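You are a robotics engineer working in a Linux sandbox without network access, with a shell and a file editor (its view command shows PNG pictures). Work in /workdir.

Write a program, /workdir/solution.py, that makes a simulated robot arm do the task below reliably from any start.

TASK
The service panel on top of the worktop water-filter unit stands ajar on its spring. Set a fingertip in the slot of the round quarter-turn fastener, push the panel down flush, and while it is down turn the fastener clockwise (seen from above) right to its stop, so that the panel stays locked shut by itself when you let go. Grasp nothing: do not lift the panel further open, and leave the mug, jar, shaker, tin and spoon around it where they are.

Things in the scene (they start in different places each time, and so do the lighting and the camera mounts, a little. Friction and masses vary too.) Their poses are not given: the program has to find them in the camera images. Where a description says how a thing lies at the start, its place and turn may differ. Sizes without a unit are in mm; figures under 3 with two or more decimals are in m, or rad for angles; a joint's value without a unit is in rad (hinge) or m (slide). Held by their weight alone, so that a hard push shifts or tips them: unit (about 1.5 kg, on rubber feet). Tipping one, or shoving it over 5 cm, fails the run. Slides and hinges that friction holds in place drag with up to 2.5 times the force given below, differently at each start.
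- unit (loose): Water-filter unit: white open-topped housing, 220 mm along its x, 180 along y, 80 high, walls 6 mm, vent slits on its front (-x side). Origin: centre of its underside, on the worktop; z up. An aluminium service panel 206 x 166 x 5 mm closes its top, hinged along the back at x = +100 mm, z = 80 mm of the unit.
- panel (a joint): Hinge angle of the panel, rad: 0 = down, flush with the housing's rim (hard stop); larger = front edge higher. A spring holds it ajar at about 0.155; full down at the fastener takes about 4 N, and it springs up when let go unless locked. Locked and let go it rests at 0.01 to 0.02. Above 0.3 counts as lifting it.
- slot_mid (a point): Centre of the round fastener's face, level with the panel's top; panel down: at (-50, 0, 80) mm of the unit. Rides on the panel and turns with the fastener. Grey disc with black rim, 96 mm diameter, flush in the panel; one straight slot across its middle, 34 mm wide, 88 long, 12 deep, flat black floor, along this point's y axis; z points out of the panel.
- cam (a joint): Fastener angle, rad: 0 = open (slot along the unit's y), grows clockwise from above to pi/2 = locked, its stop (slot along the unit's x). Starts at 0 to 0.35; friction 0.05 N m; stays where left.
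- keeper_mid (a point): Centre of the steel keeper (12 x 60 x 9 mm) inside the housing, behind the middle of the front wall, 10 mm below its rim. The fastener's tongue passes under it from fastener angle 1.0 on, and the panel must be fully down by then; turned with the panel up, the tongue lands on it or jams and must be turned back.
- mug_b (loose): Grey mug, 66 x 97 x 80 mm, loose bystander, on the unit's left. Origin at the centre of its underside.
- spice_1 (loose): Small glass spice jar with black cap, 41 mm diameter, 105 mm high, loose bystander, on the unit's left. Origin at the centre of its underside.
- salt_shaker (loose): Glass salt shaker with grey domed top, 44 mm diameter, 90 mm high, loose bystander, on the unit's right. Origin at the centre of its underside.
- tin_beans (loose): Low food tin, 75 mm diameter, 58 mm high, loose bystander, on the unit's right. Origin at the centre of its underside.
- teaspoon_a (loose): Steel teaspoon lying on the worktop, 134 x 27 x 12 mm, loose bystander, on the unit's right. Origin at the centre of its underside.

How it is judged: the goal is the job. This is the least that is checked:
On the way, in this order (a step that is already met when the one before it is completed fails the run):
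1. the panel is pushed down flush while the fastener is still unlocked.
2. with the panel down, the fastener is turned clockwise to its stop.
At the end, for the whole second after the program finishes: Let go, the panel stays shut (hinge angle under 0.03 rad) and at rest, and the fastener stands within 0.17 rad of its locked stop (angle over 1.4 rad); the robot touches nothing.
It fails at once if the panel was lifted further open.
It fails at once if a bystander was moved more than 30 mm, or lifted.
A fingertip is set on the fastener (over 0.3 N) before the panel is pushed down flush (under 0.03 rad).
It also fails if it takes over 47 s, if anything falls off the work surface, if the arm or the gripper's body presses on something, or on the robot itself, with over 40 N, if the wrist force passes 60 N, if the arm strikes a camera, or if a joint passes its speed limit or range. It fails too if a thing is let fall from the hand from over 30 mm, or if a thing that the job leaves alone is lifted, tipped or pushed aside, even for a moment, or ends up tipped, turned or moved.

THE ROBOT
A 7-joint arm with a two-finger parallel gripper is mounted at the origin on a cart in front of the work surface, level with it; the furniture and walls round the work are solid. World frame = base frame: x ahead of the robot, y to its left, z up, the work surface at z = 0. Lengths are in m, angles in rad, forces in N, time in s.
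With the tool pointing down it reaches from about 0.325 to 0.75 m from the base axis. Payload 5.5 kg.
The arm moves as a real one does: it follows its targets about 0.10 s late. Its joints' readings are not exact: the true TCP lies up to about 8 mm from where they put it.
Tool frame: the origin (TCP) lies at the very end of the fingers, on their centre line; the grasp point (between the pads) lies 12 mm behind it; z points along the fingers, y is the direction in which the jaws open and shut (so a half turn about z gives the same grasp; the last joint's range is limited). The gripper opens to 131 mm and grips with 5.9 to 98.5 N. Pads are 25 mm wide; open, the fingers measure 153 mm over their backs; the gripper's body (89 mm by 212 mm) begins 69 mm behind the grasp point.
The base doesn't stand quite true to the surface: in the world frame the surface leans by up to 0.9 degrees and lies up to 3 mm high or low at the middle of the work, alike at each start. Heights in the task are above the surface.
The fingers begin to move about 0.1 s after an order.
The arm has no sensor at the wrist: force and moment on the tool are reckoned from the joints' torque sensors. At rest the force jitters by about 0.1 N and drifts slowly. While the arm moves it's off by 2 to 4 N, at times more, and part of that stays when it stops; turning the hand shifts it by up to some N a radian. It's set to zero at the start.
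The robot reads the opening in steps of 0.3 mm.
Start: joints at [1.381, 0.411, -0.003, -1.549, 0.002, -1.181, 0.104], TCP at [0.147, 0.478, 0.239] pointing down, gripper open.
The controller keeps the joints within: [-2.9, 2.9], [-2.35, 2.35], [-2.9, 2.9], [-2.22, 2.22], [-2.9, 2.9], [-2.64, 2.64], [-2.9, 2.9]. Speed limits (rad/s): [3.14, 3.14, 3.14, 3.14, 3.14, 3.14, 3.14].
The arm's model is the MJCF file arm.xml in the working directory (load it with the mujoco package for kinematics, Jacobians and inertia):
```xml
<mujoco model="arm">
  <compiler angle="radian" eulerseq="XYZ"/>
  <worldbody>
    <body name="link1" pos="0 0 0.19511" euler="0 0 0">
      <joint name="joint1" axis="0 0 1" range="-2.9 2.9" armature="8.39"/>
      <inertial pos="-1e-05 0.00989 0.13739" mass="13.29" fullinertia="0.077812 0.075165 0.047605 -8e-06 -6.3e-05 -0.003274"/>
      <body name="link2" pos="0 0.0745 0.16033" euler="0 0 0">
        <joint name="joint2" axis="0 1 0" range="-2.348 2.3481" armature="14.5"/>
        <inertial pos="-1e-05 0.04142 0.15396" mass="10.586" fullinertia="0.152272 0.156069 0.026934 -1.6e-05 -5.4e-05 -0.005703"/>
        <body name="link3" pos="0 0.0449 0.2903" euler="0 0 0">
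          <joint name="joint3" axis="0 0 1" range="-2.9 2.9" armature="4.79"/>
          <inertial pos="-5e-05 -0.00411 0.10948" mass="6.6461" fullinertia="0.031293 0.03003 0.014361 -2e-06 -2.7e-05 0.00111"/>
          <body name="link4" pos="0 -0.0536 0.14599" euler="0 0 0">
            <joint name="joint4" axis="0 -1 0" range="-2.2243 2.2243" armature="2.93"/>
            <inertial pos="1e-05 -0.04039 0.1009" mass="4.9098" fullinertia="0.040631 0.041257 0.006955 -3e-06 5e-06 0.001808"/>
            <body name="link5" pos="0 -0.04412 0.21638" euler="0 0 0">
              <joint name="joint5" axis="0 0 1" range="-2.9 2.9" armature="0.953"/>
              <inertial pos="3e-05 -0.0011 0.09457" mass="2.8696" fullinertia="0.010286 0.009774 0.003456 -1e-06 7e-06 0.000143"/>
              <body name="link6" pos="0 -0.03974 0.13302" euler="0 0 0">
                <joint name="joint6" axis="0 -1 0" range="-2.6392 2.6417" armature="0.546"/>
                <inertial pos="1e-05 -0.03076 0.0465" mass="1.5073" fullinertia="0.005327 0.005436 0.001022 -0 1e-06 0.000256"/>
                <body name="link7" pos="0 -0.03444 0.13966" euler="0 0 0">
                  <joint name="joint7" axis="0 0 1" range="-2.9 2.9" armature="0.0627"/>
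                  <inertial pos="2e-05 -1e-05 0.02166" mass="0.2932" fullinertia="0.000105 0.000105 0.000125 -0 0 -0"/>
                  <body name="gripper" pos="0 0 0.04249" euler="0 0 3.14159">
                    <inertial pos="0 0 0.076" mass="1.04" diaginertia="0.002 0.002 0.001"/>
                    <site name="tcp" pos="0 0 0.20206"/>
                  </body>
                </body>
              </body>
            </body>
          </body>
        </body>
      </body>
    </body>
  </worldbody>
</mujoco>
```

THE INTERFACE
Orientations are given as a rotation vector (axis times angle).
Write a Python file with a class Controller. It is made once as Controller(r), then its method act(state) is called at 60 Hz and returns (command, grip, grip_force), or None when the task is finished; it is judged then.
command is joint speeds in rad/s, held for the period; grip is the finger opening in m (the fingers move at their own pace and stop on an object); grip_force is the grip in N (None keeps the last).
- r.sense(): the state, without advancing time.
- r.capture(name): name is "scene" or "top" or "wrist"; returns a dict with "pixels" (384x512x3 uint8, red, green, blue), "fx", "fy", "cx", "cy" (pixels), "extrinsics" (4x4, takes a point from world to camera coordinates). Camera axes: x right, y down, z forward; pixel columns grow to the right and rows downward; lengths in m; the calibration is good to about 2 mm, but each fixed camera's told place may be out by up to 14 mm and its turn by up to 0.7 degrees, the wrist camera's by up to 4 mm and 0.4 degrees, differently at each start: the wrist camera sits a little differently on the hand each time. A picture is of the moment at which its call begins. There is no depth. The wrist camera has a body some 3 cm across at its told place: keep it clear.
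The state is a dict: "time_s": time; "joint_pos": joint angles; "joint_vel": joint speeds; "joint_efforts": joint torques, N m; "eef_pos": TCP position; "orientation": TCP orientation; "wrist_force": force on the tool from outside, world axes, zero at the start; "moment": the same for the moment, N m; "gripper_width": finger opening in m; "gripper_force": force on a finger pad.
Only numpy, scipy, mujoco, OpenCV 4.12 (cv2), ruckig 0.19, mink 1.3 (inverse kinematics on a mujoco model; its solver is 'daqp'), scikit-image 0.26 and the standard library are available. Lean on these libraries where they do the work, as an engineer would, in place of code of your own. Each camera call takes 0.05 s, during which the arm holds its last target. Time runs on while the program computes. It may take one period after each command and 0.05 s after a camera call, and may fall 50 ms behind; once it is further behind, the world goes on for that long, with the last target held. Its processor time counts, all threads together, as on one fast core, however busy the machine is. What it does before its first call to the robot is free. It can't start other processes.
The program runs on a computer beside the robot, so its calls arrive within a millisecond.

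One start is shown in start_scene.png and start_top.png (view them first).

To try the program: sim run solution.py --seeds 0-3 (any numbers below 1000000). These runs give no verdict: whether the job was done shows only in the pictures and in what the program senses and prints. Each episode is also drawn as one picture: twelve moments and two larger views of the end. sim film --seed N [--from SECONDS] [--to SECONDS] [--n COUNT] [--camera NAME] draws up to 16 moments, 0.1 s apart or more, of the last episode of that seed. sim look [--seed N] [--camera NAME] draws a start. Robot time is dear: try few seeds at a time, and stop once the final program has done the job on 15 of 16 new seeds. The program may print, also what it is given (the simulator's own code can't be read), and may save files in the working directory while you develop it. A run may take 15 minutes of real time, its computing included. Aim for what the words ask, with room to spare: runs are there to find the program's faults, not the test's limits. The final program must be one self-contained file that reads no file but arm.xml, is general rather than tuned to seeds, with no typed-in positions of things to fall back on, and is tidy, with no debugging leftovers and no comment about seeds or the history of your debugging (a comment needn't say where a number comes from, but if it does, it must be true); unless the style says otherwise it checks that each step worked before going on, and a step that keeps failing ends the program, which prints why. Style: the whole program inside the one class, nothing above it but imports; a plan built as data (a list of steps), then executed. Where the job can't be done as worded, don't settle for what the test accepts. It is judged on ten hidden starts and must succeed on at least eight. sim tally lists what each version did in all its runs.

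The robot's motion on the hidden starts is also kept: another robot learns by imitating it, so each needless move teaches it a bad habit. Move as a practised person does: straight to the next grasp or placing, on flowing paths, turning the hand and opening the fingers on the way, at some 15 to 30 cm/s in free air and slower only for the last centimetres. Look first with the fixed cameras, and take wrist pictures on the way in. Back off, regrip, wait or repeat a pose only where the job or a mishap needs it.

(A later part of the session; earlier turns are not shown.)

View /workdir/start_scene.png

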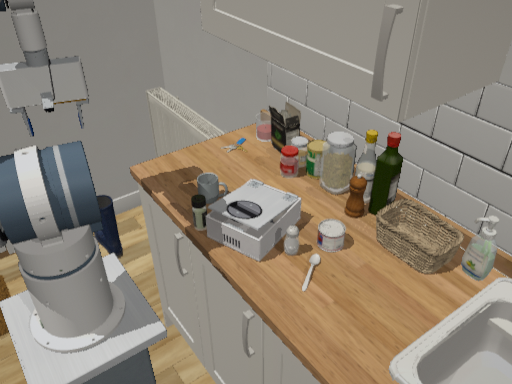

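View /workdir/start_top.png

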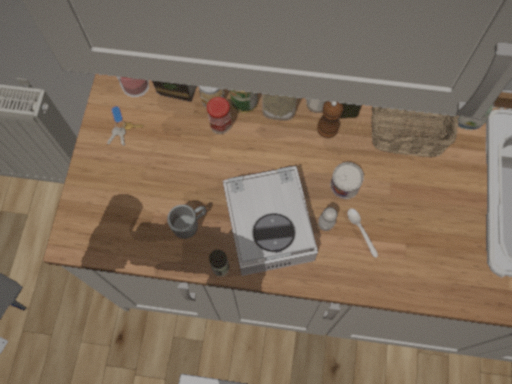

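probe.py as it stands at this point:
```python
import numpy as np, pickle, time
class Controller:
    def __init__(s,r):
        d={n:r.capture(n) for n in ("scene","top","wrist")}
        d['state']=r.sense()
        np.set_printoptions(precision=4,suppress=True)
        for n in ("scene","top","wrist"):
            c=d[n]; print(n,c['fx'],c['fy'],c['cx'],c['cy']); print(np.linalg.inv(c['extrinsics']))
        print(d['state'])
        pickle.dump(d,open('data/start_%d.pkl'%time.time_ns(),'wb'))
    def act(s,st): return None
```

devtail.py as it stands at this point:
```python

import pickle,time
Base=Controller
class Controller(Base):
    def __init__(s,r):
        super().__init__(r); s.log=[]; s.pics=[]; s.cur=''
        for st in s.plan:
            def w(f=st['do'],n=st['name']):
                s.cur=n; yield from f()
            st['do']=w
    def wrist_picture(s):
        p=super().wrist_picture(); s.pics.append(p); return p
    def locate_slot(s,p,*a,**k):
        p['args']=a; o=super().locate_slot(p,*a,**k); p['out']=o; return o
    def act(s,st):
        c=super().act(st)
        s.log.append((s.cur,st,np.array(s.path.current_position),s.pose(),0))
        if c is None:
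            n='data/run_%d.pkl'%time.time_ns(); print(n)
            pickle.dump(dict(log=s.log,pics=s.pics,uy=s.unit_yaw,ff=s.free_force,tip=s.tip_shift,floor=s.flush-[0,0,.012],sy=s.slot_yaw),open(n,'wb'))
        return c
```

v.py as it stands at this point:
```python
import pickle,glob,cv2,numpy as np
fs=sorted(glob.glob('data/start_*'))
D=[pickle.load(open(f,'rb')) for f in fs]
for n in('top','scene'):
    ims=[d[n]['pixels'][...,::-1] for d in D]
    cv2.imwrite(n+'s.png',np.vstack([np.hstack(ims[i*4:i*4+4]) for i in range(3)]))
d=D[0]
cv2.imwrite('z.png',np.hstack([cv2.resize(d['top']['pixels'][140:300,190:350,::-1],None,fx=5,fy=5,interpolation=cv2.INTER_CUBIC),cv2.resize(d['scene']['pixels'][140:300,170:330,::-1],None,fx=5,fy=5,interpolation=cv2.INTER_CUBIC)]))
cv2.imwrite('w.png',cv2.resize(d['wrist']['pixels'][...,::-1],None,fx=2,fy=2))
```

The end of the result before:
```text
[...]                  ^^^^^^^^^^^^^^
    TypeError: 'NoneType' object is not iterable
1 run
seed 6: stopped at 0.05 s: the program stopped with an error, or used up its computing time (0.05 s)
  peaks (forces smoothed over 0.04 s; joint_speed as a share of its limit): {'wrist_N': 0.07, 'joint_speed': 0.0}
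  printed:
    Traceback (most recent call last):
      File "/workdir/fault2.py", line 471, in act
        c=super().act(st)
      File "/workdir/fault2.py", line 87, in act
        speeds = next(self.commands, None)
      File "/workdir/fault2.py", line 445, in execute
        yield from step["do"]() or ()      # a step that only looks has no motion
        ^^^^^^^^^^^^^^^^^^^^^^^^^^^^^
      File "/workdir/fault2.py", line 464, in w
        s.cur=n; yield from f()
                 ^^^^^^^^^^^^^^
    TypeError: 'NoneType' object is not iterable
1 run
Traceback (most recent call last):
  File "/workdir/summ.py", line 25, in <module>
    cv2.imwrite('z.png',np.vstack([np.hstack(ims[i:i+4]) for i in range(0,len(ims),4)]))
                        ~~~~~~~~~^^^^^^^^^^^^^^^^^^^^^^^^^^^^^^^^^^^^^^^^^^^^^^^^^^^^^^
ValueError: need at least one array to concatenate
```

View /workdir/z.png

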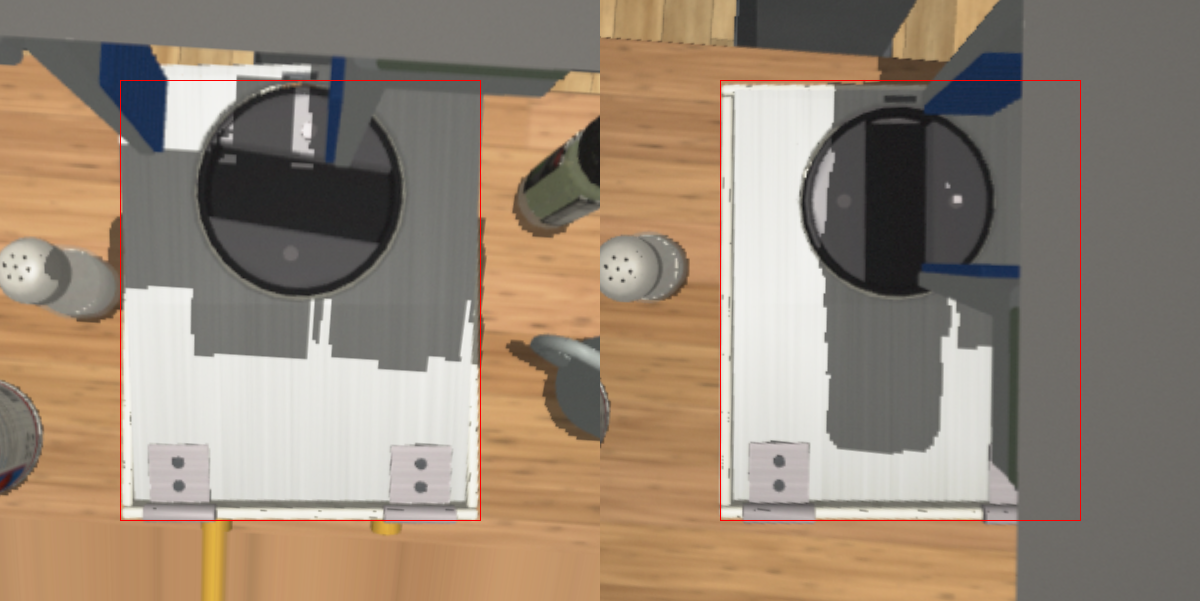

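```bash
cd /workdir; sed -i 's/yield from f()$/yield from f() or ()/' devtail.py dev.py fault1.py fault2.py
sim run fault1.py --seeds 5 | tee o.txt;  sim run fault2.py --seeds 6 | tee -a o.txt; python summ.py o.txt
```

View /workdir/z.png

```text
seed 5: ran (11.75 s)
  peaks (forces smoothed over 0.04 s; joint_speed as a share of its limit): {'wrist_N': 27.6, 'joint_speed': 0.45}
  printed:
    press failed: the fingertips stopped too high to be in the slot with the panel down
    locked: panel at about 0.005 rad, fastener at about 1.58 rad
    data/run_1799215277430618890.pkl
seed 5 drawn, picture: /workdir/pics/film_26_5.png
1 run
seed 6: ran (12.78 s, 0.05 s of it while the program computed)
  peaks (forces smoothed over 0.04 s; joint_speed as a share of its limit): {'wrist_N': 20.06, 'joint_speed': 0.39}
  printed:
    check lock failed: not locked: panel at 0.009 rad, fastener at 1.12 rad
    locked: panel at about 0.015 rad, fastener at about 1.57 rad
    data/run_1799215303798349178.pkl
seed 6 drawn, picture: /workdir/pics/film_27_6.png
1 run
5 T10.4 tip [ 2.0  0.1  1.8] zc 68.8 dz -1.7 entry [-0.4 -0.5] F 14..23 M 0.72 past 0.126 lift 2.0 end [ 0.0 -0.5  0.8] cam0 0.15 cam 1.579 t press 3.3 turn 2.3
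6 T11.4 tip [-1.1  0.1 -3.0] zc 68.7 dz -0.1 entry [-0.1  0.3] F 11..19 M 0.85 past 0.100 lift 2.2 end [-0.1 -0.1  2.2] cam0 0.23 cam 1.575 t press 2.6 turn 2.4
```

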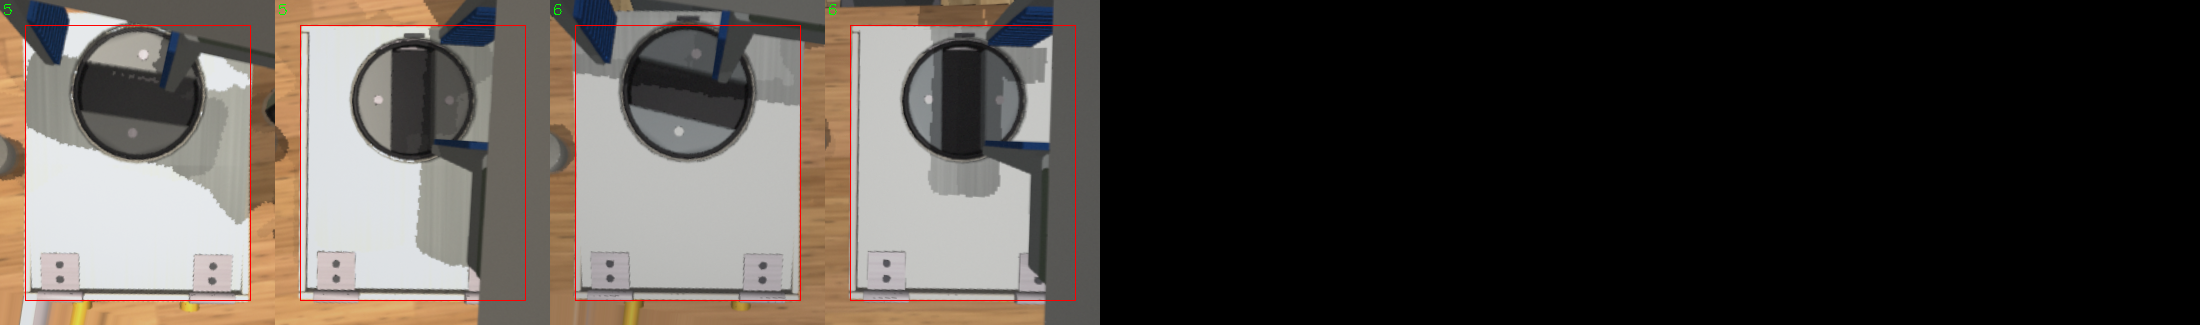

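```bash
cd /workdir; sed -n '1,90p;255,460p' solution.py; sim run solution.py --seeds 100-107
```

```text
import cv2
import mink
import mujoco
import numpy as np
import ruckig
from scipy.optimize import least_squares
from scipy.spatial.transform import Rotation


class Controller:
    """Shuts and locks the service panel, using the part-open fingers as a screwdriver blade.

    The hand points straight down throughout, so its pose is (x, y, z, yaw). The yaw of the
    slot is the direction across it: at equal yaws the fingertips lie along the slot.
    """

    class StepFailed(Exception):
        pass

    DT = 1 / 60
    LAG = 0.10                # the arm follows its targets this late
    TURN_RATE = 1.4
    TIME_LIMIT = 40.0

    RIM_HEIGHT = 0.080        # panel top when flush
    PANEL_HALF = (0.103, 0.083)
    HINGE_TO_DISC = 0.150
    AJAR = 0.155
    LOCKED = 0.015
    DISC_RADIUS = 0.0474      # visible outer edge of the black rim
    FACE_RADIUS = 0.044       # grey face inside the black rim
    SLOT_HALF_WIDTH = 0.017
    SLOT_DEPTH = 0.012

    OPENING = 0.052           # spreads the fingertips along the slot, clear of its ends
    PLAY = 0.15               # turn of the hand before the fingertips meet the slot's walls
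    PAD_HALF_WIDTH = 0.0115   # of the blue face that the wrist camera sees
    PAD_END = -0.002          # that face ends just short of the TCP
    HOVER = 0.075             # fingertips above the fastener for the wrist picture
    PUSH = (7.5, 18.0)        # range of the push on the shut panel; its spring takes 4 N
    STOP_TORQUE = 0.4         # well above the fastener's friction, well below what turns the unit
    # Friction holds a reversing joint still until its target has moved this far.
    SLACK = np.array([0, 0.011, 0, 0.0075, 0, 0.005, 0])

    def __init__(self, r):
        cv2.setNumThreads(1)
        self.r = r
        model = mujoco.MjModel.from_xml_path("arm.xml")
        self.arm = mink.Configuration(model)
        self.hand_task = mink.FrameTask("tcp", "site", position_cost=1.0, orientation_cost=0.5)
        self.elbow_task = mink.PostureTask(model, cost=[0, 0, 0.05, 0, 0, 0, 0])
        self.limits = [mink.ConfigurationLimit(model),
                       mink.VelocityLimit(model, {model.joint(j).name: 2.4 for j in range(model.njnt)})]
        self.otg = ruckig.Ruckig(4, self.DT)
        self.path = ruckig.InputParameter(4)
        self.path_next = ruckig.OutputParameter(4)
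        self.path.max_acceleration = [0.7, 0.7, 0.7, 6.0]
        self.path.max_jerk = [4.0, 4.0, 6.0, 40.0]

        self.state = None
        self.sent = []                    # (time, joint targets) of every period so far
        self.felt = []                    # (upward force, moment about the vertical) likewise
        self.bias = np.zeros(model.nq)    # how far the joints stand from their targets
        self.tip_shift = np.zeros(3)      # where the wrist camera sees the TCP, tool frame
        self.hinge = self.AJAR            # where the panel rests when let go
        self.flush = None                 # centre of the fastener's face with the panel down
        self.slot_yaw = None
        self.unit_yaw = None
        self.free_force = None            # upward force reading with nothing touched

        # A failed step is followed by its remedy, and the plan resumes at the step named.
        self.plan = [
            dict(name="find unit", do=self.find_unit, remedy=None, resume="find unit"),
            dict(name="find fingertips", do=self.find_fingertips, remedy=None, resume="find fingertips"),
            dict(name="approach", do=self.approach, remedy=None, resume="approach"),
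            dict(name="line up", do=self.line_up, remedy=self.withdraw, resume="line up"),
            dict(name="press", do=self.press, remedy=self.withdraw, resume="line up"),
            dict(name="turn", do=self.turn, remedy=self.turn_back, resume="line up"),
            dict(name="let go", do=self.withdraw, remedy=None, resume="let go"),
            dict(name="check lock", do=self.check_lock, remedy=None, resume="line up"),
        ]
        self.commands = self.execute(tries=3)

    def act(self, state):
        self.state = state
        self.felt.append((state["wrist_force"][2], state["moment"][2]))
        speeds = next(self.commands, None)
        return None if speeds is None else (speeds, self.OPENING, 20.0)

    # ---------------------------------------------------------------- geometry and vision
        if np.sum(abs(fit.fun[:-2]) < 1.0) < 0.5 * visible.sum():
            raise self.StepFailed("the fastener's edges do not match their model")
        return pose[:3] - shift, self.unit_yaw - pose[3]

    # ---------------------------------------------------------------- motion

    def pose(self):
        """The hand's measured pose, its yaw unwrapped to match the commanded one."""
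        axes = Rotation.from_rotvec(self.state["orientation"]).as_matrix()
        near = self.path.current_position[3]
        yaw = near + (np.arctan2(axes[1, 0], axes[0, 0]) - near + np.pi) % (2 * np.pi) - np.pi
        return np.r_[self.state["eef_pos"], yaw]

    def load(self, periods=3):
        """Mean upward force and moment about the vertical over the last periods."""
        return np.mean(self.felt[-periods:], axis=0)

    def track_bias(self):
        """Follows the joints' error against their delayed targets; valid only in free motion."""
        sent = np.array(self.sent[-20:])
        due = [np.interp(self.state["time_s"] - self.LAG, sent[:, 0], column) for column in sent[:, 1:].T]
        self.bias += 0.08 * (self.state["joint_pos"] - due - self.bias)

    def solve_joints(self):
        """Brings the arm model to the path's current pose."""
        *position, yaw = self.path.current_position
        self.hand_task.set_target(mink.SE3.from_rotation_and_translation(
            mink.SO3.from_rpy_radians(np.pi, 0, yaw), np.array(position)))
        self.arm.integrate_inplace(mink.solve_ik(self.arm, [self.hand_task, self.elbow_task], self.DT, "daqp",
                                                 damping=1e-6, limits=self.limits), self.DT)

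    def advance(self):
        """Joint speeds for one period of the path, and whether the path has reached its target."""
        result = self.otg.update(self.path, self.path_next)
        self.path_next.pass_to_input(self.path)
        self.solve_joints()
        self.sent.append(np.r_[self.state["time_s"], self.arm.q - self.bias])
        return (self.sent[-1] - self.sent[-2])[1:] / self.DT, result != ruckig.Result.Working

    def move(self, goal, speed, end_rise=0.0, each_period=None):
        """Moves to a pose, passing it with the vertical speed `end_rise`."""
        self.path.control_interface = ruckig.ControlInterface.Position
        self.path.synchronization = ruckig.Synchronization.Time
        way = abs(goal - self.path.current_position)[:3]
        limits = speed * np.maximum(way / (np.linalg.norm(way) + 1e-6), 0.6)
        self.path.max_velocity = [*np.maximum(limits, 1.01 * abs(end_rise)), self.TURN_RATE]
        self.path.target_position = goal
        self.path.target_velocity = [0, 0, end_rise, 0]
        arrived = False
        while not arrived:
            if each_period:
                each_period()
            speeds, arrived = self.advance()
            yield speeds

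    def drive(self, rise, spin):
        """Joint speeds for one period of steering the vertical speed and the yaw rate."""
        self.path.control_interface = ruckig.ControlInterface.Velocity
        self.path.synchronization = ruckig.Synchronization.No
        self.path.target_velocity = [0, 0, rise, spin]
        return self.advance()[0]

    def push(self):
        """Force with which the fingers bear down."""
        return self.load()[0] - self.free_force

    def bottomed(self):
        """Whether the push has risen sharply, as the hard stop makes it and the spring does not."""
        sharp = self.load()[0] - self.load(20)[0] > 2.5
        return self.push() > self.PUSH[0 if sharp else 1]

    def hold_down(self):
        """Vertical speed that keeps the push on the shut panel within PUSH."""
        return np.clip(0.001 * (self.push() - np.clip(self.push(), *self.PUSH)), -0.005, 0.007)

    def raised_by(self):
        """Shift of the fastener's centre from flush to where it rests."""
        return (self.panel_axes(self.unit_yaw, 0) - self.panel_axes(self.unit_yaw, self.hinge)) @ [self.HINGE_TO_DISC, 0, 0]

    def over_slot(self, height):
        """Hand pose at a height above the resting fastener, from which straight down stays in the slot."""
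        return np.r_[self.flush + self.raised_by() * [0.5, 0.5, 1] + [0, 0, height], self.slot_yaw]

    # ---------------------------------------------------------------- steps

    def find_unit(self):
        try:
            found = self.locate_unit(self.r.capture("top"))
        except self.StepFailed:
            found = self.locate_unit(self.r.capture("scene"))
        centre, self.slot_yaw, self.unit_yaw = found
        self.flush = centre - self.raised_by()

    def find_fingertips(self):
        self.tip_shift = self.locate_fingertips(self.wrist_picture())

    def approach(self):
        """Crosses to the fastener, turning the hand and narrowing the fingers, and starts to descend."""
        yield from self.move(self.over_slot(self.HOVER), 0.29, -0.08, self.track_bias)

    def line_up(self):
        """Sights the slot while coming down, and ends just above it, still descending."""
        centre, self.slot_yaw = self.locate_slot(self.wrist_picture(), self.flush + self.raised_by(),
                                                 self.slot_yaw, self.hinge, search=0.04)
        self.flush = centre - self.raised_by()
        for height, rise in ((0.024, -0.09), (0.0, -0.06)):
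            yield from self.move(self.over_slot(height), 0.14, rise, self.track_bias)
        self.free_force = self.load(15)[0]
        if np.linalg.norm((self.pose() - self.over_slot(0))[:2]) > 0.0035:
            raise self.StepFailed("the fingertips are not over the slot")

    def press(self):
        """Enters the slot and pushes the panel down, creeping onto its hard stop."""
        floor = self.flush[2] - self.SLOT_DEPTH
        while not self.bottomed():
            to_go = self.path.current_position[2] - floor - 0.002
            if to_go < -0.012:
                raise self.StepFailed("the panel's stop was not felt")
            if to_go > 0:
                self.track_bias()
            yield self.drive(-min(0.06, np.sqrt(0.005 ** 2 + 2 * 0.06 * max(to_go, 0))), 0)
        if self.pose()[2] > floor + self.SLOT_DEPTH / 2:
            raise self.StepFailed("the fingertips stopped too high to be in the slot with the panel down")

    def turn(self):
        """Turns clockwise with the panel held down, creeping onto the fastener's stop."""
        stop_yaw = self.unit_yaw - np.pi / 2
        running = self.load(10)[1]
        while True:
            past = stop_yaw - self.pose()[3]
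            resistance = self.load()[1] - running
            if past < -0.05:
                running += 0.08 * resistance       # the reading drifts as the hand turns
                if resistance > 2 * self.STOP_TORQUE:
                    raise self.StepFailed("the fastener jammed before its stop")
            elif resistance > self.STOP_TORQUE * (1 if past > 0.04 else 2):
                self.hinge, self.slot_yaw = self.LOCKED, stop_yaw
                return
            elif past > self.PLAY + 0.15:
                raise self.StepFailed("the fastener's stop was not felt")
            to_go = self.path.current_position[3] - stop_yaw + 0.04
            yield self.drive(self.hold_down(), -min(self.TURN_RATE, np.sqrt(0.12 ** 2 + 2 * 2.0 * max(to_go, 0))))

    def turn_back(self):
        """Returns the fastener to where it stood, and lets go."""
        yield from self.move(np.r_[self.path.current_position[:3], self.slot_yaw], 0.05)
        yield from self.withdraw()

    def withdraw(self):
        """Rises straight out of the slot, easing off its walls on the way."""
        x, y, z, yaw = self.path.current_position = self.pose()
        self.path.current_velocity = self.path.current_acceleration = [0, 0, 0, 0]
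        self.solve_joints()
        upward = np.sign(np.linalg.pinv(self.arm.get_frame_jacobian("tcp", "site")) @ [0, 0, -1, 0, 0, 0])
        rising_bias = self.bias - self.SLACK * upward
        self.bias = self.arm.q - self.sent[-1][1:]

        def take_up_slack():
            self.bias += 0.3 * (rising_bias - self.bias)

        yield from self.move(np.array([x, y, z + 0.018, yaw + 0.06]), 0.09, 0.09, take_up_slack)
        yield from self.move(np.array([x, y, max(z + 0.035, self.flush[2] + self.HOVER), yaw + 0.06]), 0.2)
        for _ in range(round(self.LAG / self.DT)):
            yield self.drive(0, 0)

    def check_lock(self):
        """Sees from above that the panel stayed down and that the slot stands at its stop."""
        centre, self.slot_yaw = self.locate_slot(self.wrist_picture(), self.flush, self.unit_yaw - np.pi / 2,
                                                 self.LOCKED, search=0.015)
        hinge, cam = (centre[2] - self.flush[2]) / self.HINGE_TO_DISC, self.unit_yaw - self.slot_yaw
        shut = hinge < self.AJAR / 3
        self.hinge = self.LOCKED if shut else self.AJAR
        if not shut or cam < np.pi / 2 - 0.1:
            raise self.StepFailed(f"not locked: panel at {hinge:.3f} rad, fastener at {cam:.2f} rad")
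        print(f"locked: panel at about {hinge:.3f} rad, fastener at about {cam:.2f} rad")

    def execute(self, tries):
        """Runs the plan, yielding joint speeds; gives up when a step has failed `tries` times."""
        self.arm.update(self.state["joint_pos"])
        self.elbow_task.set_target(self.state["joint_pos"])
        self.path.current_position = self.pose()
        self.solve_joints()
        self.bias = self.arm.q - self.state["joint_pos"]
        self.sent.append(np.r_[self.state["time_s"], self.state["joint_pos"]])
        names = [step["name"] for step in self.plan]
        failures = dict.fromkeys(names, 0)
        index = 0
        while index < len(self.plan):
            step = self.plan[index]
            try:
                yield from step["do"]() or ()      # a step that only looks has no motion
                index += 1
            except self.StepFailed as reason:
                failures[step["name"]] += 1
                print(f"{step['name']} failed: {reason}")
                if step["remedy"]:
                    yield from step["remedy"]()
                if failures[step["name"]] == tries or self.state["time_s"] > self.TIME_LIMIT:
                    print(f"giving up at step '{step['name']}'")
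                    return
                index = names.index(step["resume"])
seed 100: ran (10.83 s, 0.05 s of it while the program computed)
  peaks (forces smoothed over 0.04 s; joint_speed as a share of its limit): {'wrist_N': 16.82, 'joint_speed': 0.45}
  printed:
    locked: panel at about 0.005 rad, fastener at about 1.63 rad
seed 101: ran (8.77 s)
  peaks (forces smoothed over 0.04 s; joint_speed as a share of its limit): {'wrist_N': 19.06, 'joint_speed': 0.45}
  printed:
    locked: panel at about 0.026 rad, fastener at about 1.58 rad
seed 102: ran (9.85 s, 0.08 s of it while the program computed)
  peaks (forces smoothed over 0.04 s; joint_speed as a share of its limit): {'wrist_N': 20.66, 'joint_speed': 0.45}
  printed:
    locked: panel at about 0.005 rad, fastener at about 1.58 rad
seed 103: ran (9.03 s, 0.08 s of it while the program computed)
  peaks (forces smoothed over 0.04 s; joint_speed as a share of its limit): {'wrist_N': 18.18, 'joint_speed': 0.45}
  printed:
    locked: panel at about 0.013 rad, fastener at about 1.56 rad
seed 104: ran (8.97 s, 0.05 s of it while the program computed)
  peaks (forces smoothed over 0.04 s; joint_speed as a share of its limit): {'wrist_N': 16.3, 'joint_speed': 0.45}
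  printed:
    locked: panel at about 0.018 rad, fastener at about 1.60 rad
seed 105: ran (8.32 s, 0.06 s of it while the program computed)
  peaks (forces smoothed over 0.04 s; joint_speed as a share of its limit): {'wrist_N': 19.54, 'joint_speed': 0.45}
  printed:
    locked: panel at about 0.018 rad, fastener at about 1.53 rad
seed 106: ran (1.56 s, 0.06 s of it while the program computed)
  peaks (forces smoothed over 0.04 s; joint_speed as a share of its limit): {'wrist_N': 0.13, 'joint_speed': 0.0}
  printed:
    find fingertips failed: the finger pads do not match their model
    find fingertips failed: the finger pads do not match their model
    find fingertips failed: the finger pads do not match their model
    giving up at step 'find fingertips'
seed 107: ran (8.7 s)
  peaks (forces smoothed over 0.04 s; joint_speed as a share of its limit): {'wrist_N': 24.07, 'joint_speed': 0.45}
  printed:
    locked: panel at about 0.018 rad, fastener at about 1.56 rad
seed 100 drawn, picture: /workdir/pics/film_35_100.png
seed 101 drawn, picture: /workdir/pics/film_35_101.png
seed 102 drawn, picture: /workdir/pics/film_35_102.png
seed 103 drawn, picture: /workdir/pics/film_35_103.png
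seed 104 drawn, picture: /workdir/pics/film_35_104.png
seed 105 drawn, picture: /workdir/pics/film_35_105.png
seed 107 drawn, picture: /workdir/pics/film_35_107.png
8 run
```

```bash
cd /workdir; for s in 100 102 105; do sim run dev.py --seeds $s; done > o.txt; python summ.py o.txt; cp z.png z1.png
mkdir -p old; mv data/start_* old/; sim run probe.py --seeds 106 >/dev/null; sim run probe.py --seeds 20-43 > /dev/null; for f in old/*; do cp $f data/start_9$(basename $f); done
cat > t2.py <<'E'
import pickle,glob,cv2,numpy as np
from scipy.spatial.transform import Rotation as R
import solution
np.set_printoptions(precision=2,suppress=True,linewidth=220)
def wp(st,c):
    T=np.eye(4);T[:3,:3]=R.from_rotvec(st['orientation']).as_matrix();T[:3,3]=st['eef_pos']
    return dict(c,hand=T,opening=st['gripper_width'])
ls=solution.least_squares
def spy(*a,**k):
    global fit; fit=ls(*a,**k); return fit
solution.least_squares=spy
c=solution.Controller(None); ims=[]
mf=c.match_fastener
def spy2(*a):
    global sc; o=mf(*a); sc=o[0]; return o
c.match_fastener=spy2
for i,f in enumerate(sorted(glob.glob('data/start_*'))):
    d=pickle.load(open(f,'rb')); o=c.locate_unit(d['top'])
    try: c.locate_fingertips(wp(d['state'],d['wrist'])); e=''
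    except Exception as x: e=x
    print(i,o[0][:2],np.array(o[1:]),'%.2f'%sc,fit.x*1e3,fit.fun,e)
    im=d['wrist']['pixels']; a=np.hstack([im[195:275,135:200],im[195:275,375:445]])
    ims.append(cv2.putText(cv2.resize(a[...,::-1],None,fx=2.4,fy=2.4,interpolation=0),str(i),(2,14),0,.5,(0,0,255)))
cv2.imwrite('z.png',np.vstack([np.hstack(ims[i*6:i*6+6]) for i in range(5)]))
E
python t2.py
```

View /workdir/z.png

View /workdir/z1.png

```text
100 T9.5 tip [-3.2 -1.2 -0.9] zc 69.1 dz -6.0 entry [ 0.1 -0.5] F 10..17 M 0.54 past 0.154 lift 3.1 end [-2.5  1.2  0.7] cam0 0.24 cam 1.626 t press 2.5 turn 2.4
102 T8.5 tip [ 1.2 -1.2  3.2] zc 68.6 dz -2.8 entry [-0.0 -0.2] F 16..22 M 0.62 past 0.128 lift 2.9 end [ 0.1 -0.8  0.7] cam0 0.18 cam 1.582 t press 1.9 turn 2.2
105 T7.0 tip [ 0.1  2.5 -0.7] zc 68.4 dz 0.8 entry [ 0.5 -1.7] F 13..20 M 0.58 past 0.047 lift 3.1 end [ 0.0 -0.3  2.7] cam0 0.08 cam 1.532 t press 1.2 turn 1.6
0 [ 0.49 -0.02] [ 0.   -0.01] 0.82 [-1.9  -1.13 -3.94] [ 6.91  3.4  -1.06 -0.14 -3.27 -1.22  0.08  0.98] the finger pads do not match their model
1 [0.48 0.01] [0.   0.02] 0.85 [-0.99 -0.92 -1.72] [ 0.39  0.52 -0.35 -0.11 -0.79  0.01 -0.14  0.12] 
2 [0.53 0.12] [-0.7  -0.28] 0.83 [ 0.67 -0.55 -1.3 ] [ 0.11  0.03  0.07 -0.11 -0.06 -0.17  0.15  0.01] 
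3 [0.51 0.11] [-0.52 -0.26] 0.85 [-2.01 -0.36 -3.36] [ 0.03 -0.17  0.02  0.13 -0.15  0.36 -0.13 -0.21] 
4 [ 0.47 -0.07] [-0.35  0.05] 0.88 [-1.96 -0.26  1.48] [ 0.5   0.73 -0.33 -0.26 -0.68 -0.42  0.15  0.23] 
5 [0.47 0.03] [-0.17 -0.01] 0.83 [ 2.67 -4.02  1.46] [ 0.38  0.48 -0.31 -0.13 -0.8  -0.    0.01 -0.02] 
6 [ 0.46 -0.12] [-0.17 -0.1 ] 0.78 [-2.19 -3.65 -0.35] [ 0.29  0.74 -0.18 -0.47 -0.9  -0.06  0.03 -0.  ] 
7 [ 0.51 -0.01] [-0.35 -0.14] 0.88 [-0.37  1.74  1.48] [-0.13  0.44 -0.34 -0.09 -0.31  0.29 -0.17 -0.12] 
8 [0.46 0.03] [0.   0.25] 0.79 [-4.11 -1.94 -1.1 ] [ 0.05  0.25 -0.35  0.11 -0.13 -0.07  0.14 -0.08] 
9 [0.51 0.2 ] [-0.52 -0.3 ] 0.86 [ 1.2  -2.6   1.11] [ 0.04  0.06 -0.15  0.09 -0.14  0.13 -0.09 -0.04] 
10 [0.46 0.08] [-0.17 -0.14] 0.83 [-2.74 -0.55 -2.06] [ 0.6   0.28  0.03 -0.3  -0.58 -0.38  0.2   0.14] 
11 [ 0.53 -0.04] [0.   0.06] 0.86 [ 1.07  2.33 -0.96] [-1.12  0.05 -0.21  0.15  0.7   0.28 -0.1  -0.17] 
12 [0.45 0.08] [-0.17  0.14] 0.79 [-2.88 -1.14  1.82] [ 0.31  0.49 -0.36 -0.09 -0.87  0.17 -0.15 -0.03] 
13 [0.48 0.11] [-0.52 -0.12] 0.88 [-0.99 -1.58 -1.72] [-0.58  0.05 -0.26  0.2   0.23  0.5  -0.24 -0.21] 
14 [0.49 0.  ] [0.35 0.29] 0.78 [-3.   -0.28  2.76] [ 0.58  0.29 -0.01 -0.27 -0.61 -0.31  0.14  0.14] 
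15 [0.44 0.16] [-0.17  0.14] 0.76 [-3.   -2.25 -0.55] [-0.03 -0.14  0.06  0.05 -0.22  0.54 -0.15 -0.34] 
16 [0.46 0.12] [-0.17 -0.02] 0.87 [ 2.93 -0.97  0.81] [-0.52 -0.37  0.07  0.24  0.3   0.71 -0.18 -0.43] 
17 [0.47 0.04] [-0.17 -0.06] 0.81 [-0.19  0.4   1.69] [ 0.25  0.59 -0.34 -0.19 -0.94  0.18 -0.08 -0.13] 
18 [ 0.48 -0.02] [0.  0.1] 0.79 [-2.68 -0.29 -1.49] [-0.01  0.52 -0.26 -0.21 -0.19 -0.19  0.17 -0.01] 
19 [0.48 0.09] [0.   0.14] 0.89 [-1.59 -1.78  2.44] [-0.47  0.24 -0.25  0.02  0.35 -0.02 -0.02  0.04] 
20 [0.49 0.11] [-0.35 -0.11] 0.87 [ 0.48  0.77 -0.06] [ 0.41  0.61 -0.36 -0.16 -0.77 -0.15  0.08  0.05] 
21 [0.48 0.09] [0.17 0.25] 0.75 [ 1.23 -0.81 -3.18] [ 0.04 -0.08  0.07 -0.01 -0.14  0.15  0.05 -0.22] 
22 [0.48 0.05] [-0.17  0.23] 0.77 [-1.05 -2.42 -0.26] [ 0.02  0.5  -0.23 -0.21 -0.16 -0.22  0.08  0.12] 
23 [0.49 0.12] [-0.7 -0.3] 0.77 [-1.41 -3.73  2.8 ] [-0.05  0.53 -0.2  -0.28 -0.23 -0.08  0.05  0.  ] 
24 [ 0.46 -0.07] [0.17 0.31] 0.88 [ 1.98 -0.9  -0.77] [-0.67  0.15 -0.22  0.05  0.15  0.57 -0.18 -0.35] 
25 [0.49 0.19] [0.   0.23] 0.85 [-2.31 -3.73 -0.53] [ 0.01  0.47 -0.21 -0.2  -0.17 -0.18  0.06  0.1 ] 
26 [0.51 0.02] [-0.7  -0.34] 0.86 [-3.01  0.13 -0.8 ] [ 0.82  0.83 -0.35 -0.29 -1.36 -0.38  0.13  0.21] 
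27 [ 0.47 -0.03] [0.   0.07] 0.87 [-0.8  -0.89 -1.39] [-0.16  0.4  -0.26 -0.14 -0.33  0.36 -0.14 -0.23] 
28 [0.49 0.03] [-0.52 -0.28] 0.87 [-3.52 -0.22  0.77] [-0.14  0.4  -0.3  -0.09 -0.32  0.36 -0.18 -0.17] 
29 [0.5  0.19] [-0.35 -0.13] 0.83 [2.   0.11 1.76] [-0.48 -0.27  0.06  0.18  0.34  0.42 -0.05 -0.37] 
30 [0.47 0.14] [-0.17 -0.11] 0.81 [ 0.14 -0.87  3.14] [ 0.39  0.16  0.   -0.18 -0.78  0.21 -0.16 -0.05] 
31 [0.5  0.23] [-0.52 -0.13] 0.86 [-1.14 -1.96 -1.16] [ 0.45  0.17  0.05 -0.24 -0.73  0.09 -0.16  0.06] 
32 [0.47 0.01] [-0.17 -0.02] 0.79 [-1.08  0.16 -3.  ] [ 0.61  0.43 -0.18 -0.2  -0.57 -0.47  0.21  0.21] 
33 [0.5  0.17] [0.  0.2] 0.83 [-1.76 -2.12 -0.98] [-0.37 -0.32  0.09  0.2   0.45  0.16  0.08 -0.24] 
34 [ 0.49 -0.04] [-0.35  0.02] 0.85 [-0.57  0.75 -1.57] [ 0.11  0.08  0.06 -0.13 -0.07 -0.2   0.17  0.01] 
35 [0.52 0.  ] [-0.35 -0.24] 0.75 [-2.96 -3.71  1.97] [ 0.26  0.53 -0.29 -0.2  -0.92  0.22 -0.18 -0.05] 
36 [0.45 0.08] [-0.7  -0.31] 0.87 [-3.68  0.62  1.37] [-0.08 -0.02  0.03 -0.04 -0.26  0.53 -0.12 -0.39]
```

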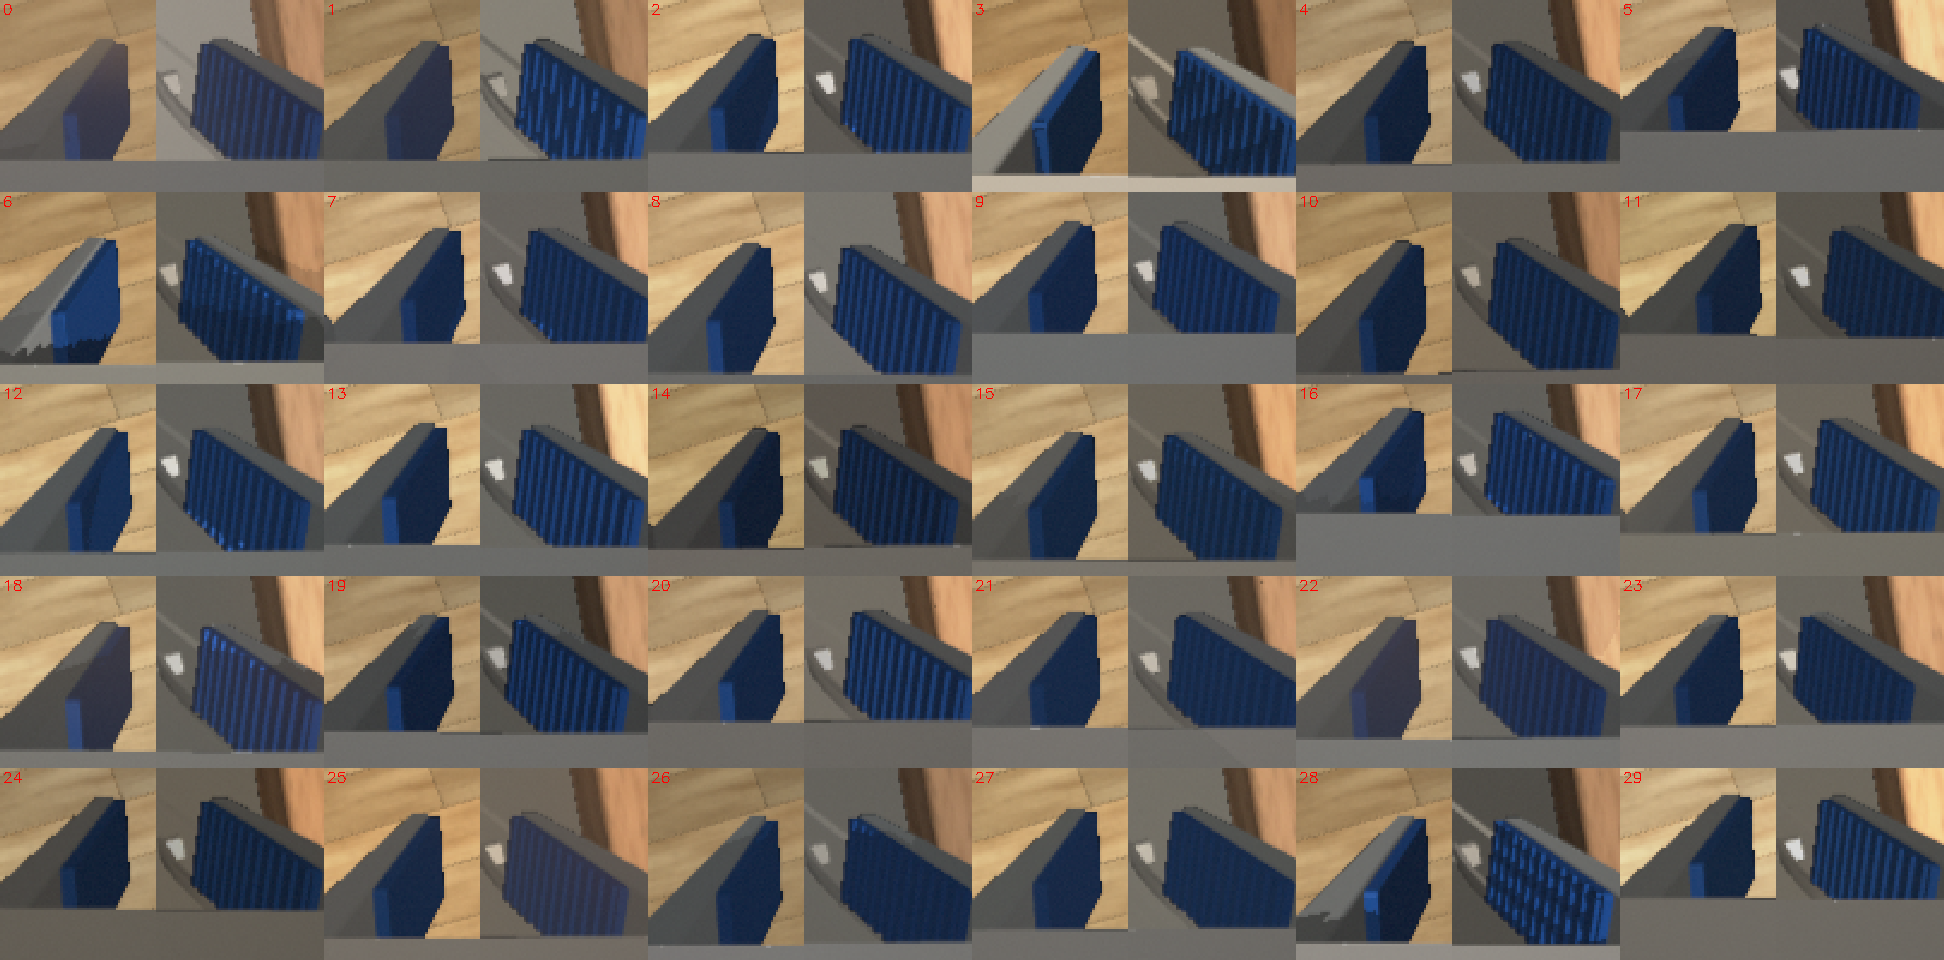

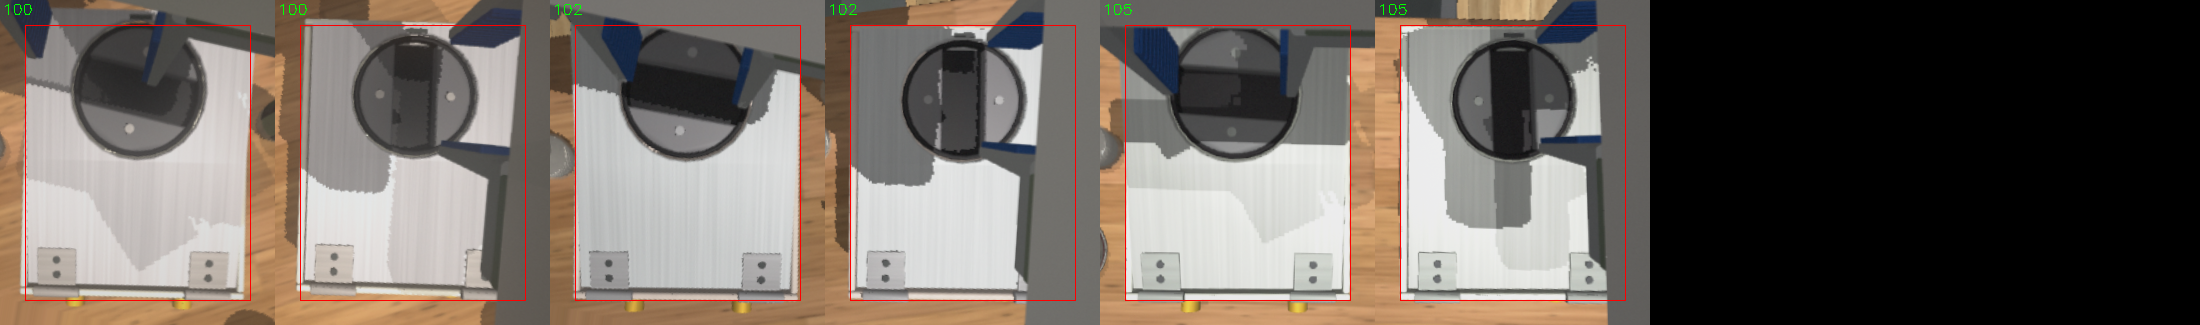

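```bash
cd /workdir; mkdir -p old2; mv data/start_* old2/; for s in 100 102 105; do sim run probe.py --seeds $s >/dev/null; done; mv old2/* data/
cat > t3.py <<'E'
import pickle,glob,cv2,numpy as np,solution
np.set_printoptions(precision=3,suppress=True,linewidth=220)
c=solution.Controller(None)
runs=[pickle.load(open(f,'rb')) for f in sorted(glob.glob('data/run_*'))][1:]
truth={round(r['uy'],2):r['pics'][-1]['out'][1]+np.pi/2 for r in runs}
E=[]
for f in sorted(glob.glob('data/start_*')):
    d=pickle.load(open(f,'rb')); out=[]
    for n in('top','scene'):
        p=d[n]
        try: disc,_,uy=c.locate_unit(p)
        except Exception: out+=[np.nan]*2; continue
        white=p['pixels'].min(2).astype(np.float32); ar=c.grid((-.075,.175),(-.07,.07),.0025); y=uy
        for k in range(3):
            im=c.sample(p,white,disc+ar@c.panel_axes(y,.155).T); im=cv2.GaussianBlur(im,(0,0),.8)
            g=(cv2.Scharr(im,-1,0,1)+1j*cv2.Scharr(im,-1,1,0)); m=(np.linalg.norm(ar,axis=2)>.055)&(abs(g.real)>2*abs(g.imag)); m[:,:2]=m[:,-2:]=0; g=g[m]
            y+=np.angle(np.sum(g**2))/2
        out+=[uy,y]
    E.append(out); t=truth.get(round(out[0],2))
    if t is not None and any(abs(r['uy']-out[0])<.003 for r in runs): print(np.array(out)-t)
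E=np.array(E); print(np.nanstd(E[:,0]-E[:,2]),np.nanstd(E[:,1]-E[:,3]))
# rim radii at the known height
ims=[];seen=set()
for r in runs:
    if round(r['uy'],2) in seen: continue
    seen.add(round(r['uy'],2))
    p=r['pics'][1]; t=[l for l in r['log'] if l[0]=='turn']; zc=t[10][3][2]; o=p['out']
    print('dz %.1f'%((o[0][2]-zc-.0352)*1e3),r['tip']*1e3)
    a=np.linspace(0,2*np.pi,360)[None]; rr=np.linspace(.038,.056,72)[:,None]
    G=np.dstack([rr*np.cos(a),rr*np.sin(a),0*rr*a])@c.panel_axes(r['uy'],.155).T+o[0]+p['hand'][:3,:3]@r['tip']
    im=c.sample(p,p['pixels'],G)[...,::-1]; im=(255*(im/255.)**.6).astype(np.uint8).copy()
    for R_ in(.044,.0474): im[round((R_-.038)/.018*71),::6]=(0,0,255)
    ims.append(cv2.putText(cv2.resize(im,None,fx=2,fy=2),'%.1f'%((o[0][2]-zc-.0352)*1e3),(2,14),0,.5,(0,255,0)))
cv2.imwrite('z.png',np.vstack(ims))
E
python t3.py
```

View /workdir/z.png

```text
[-0.039 -0.038 -1.664 -1.66 ]
[ 0.01  -0.013  0.012 -0.011]
[-0.006  0.004  0.018 -0.03 ]
[0.058 0.031 0.034 0.02 ]
[ 0.006 -0.009  0.017 -0.033]
[0.014 0.012 0.072 0.019]
[0.057 0.035 0.054 0.032]
[ 0.013 -0.003  0.019 -0.026]
[-0.04  -0.055  0.009 -0.057]
[ 0.015  0.003  0.085 -0.035]
[ 0.003 -0.01   0.003 -0.015]
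[-0.001  0.001  0.066 -0.007]
[ 0.007 -0.008 -0.001 -0.006]
[ 0.008 -0.003  0.024  0.002]
[ 0.013 -0.004  0.005 -0.029]
[ 0.004 -0.003  0.02   0.003]
0.2600443788567664 0.2519482018453115
dz -5.8 [-3.007  0.093 -2.807]
dz -6.3 [-2.301 -3.768 -2.533]
dz -4.9 [-3.52  -0.259 -1.236]
dz -0.8 [-0.71  -0.914 -1.52 ]
dz -0.4 [ 0.148 -1.002  2.964]
dz -0.3 [2.01  0.072 1.758]
dz 1.1 [-1.083  0.111 -3.001]
dz 6.0 [-3.174 -1.234 -0.895]
dz -0.9 [ 0.131  2.501 -0.71 ]
```

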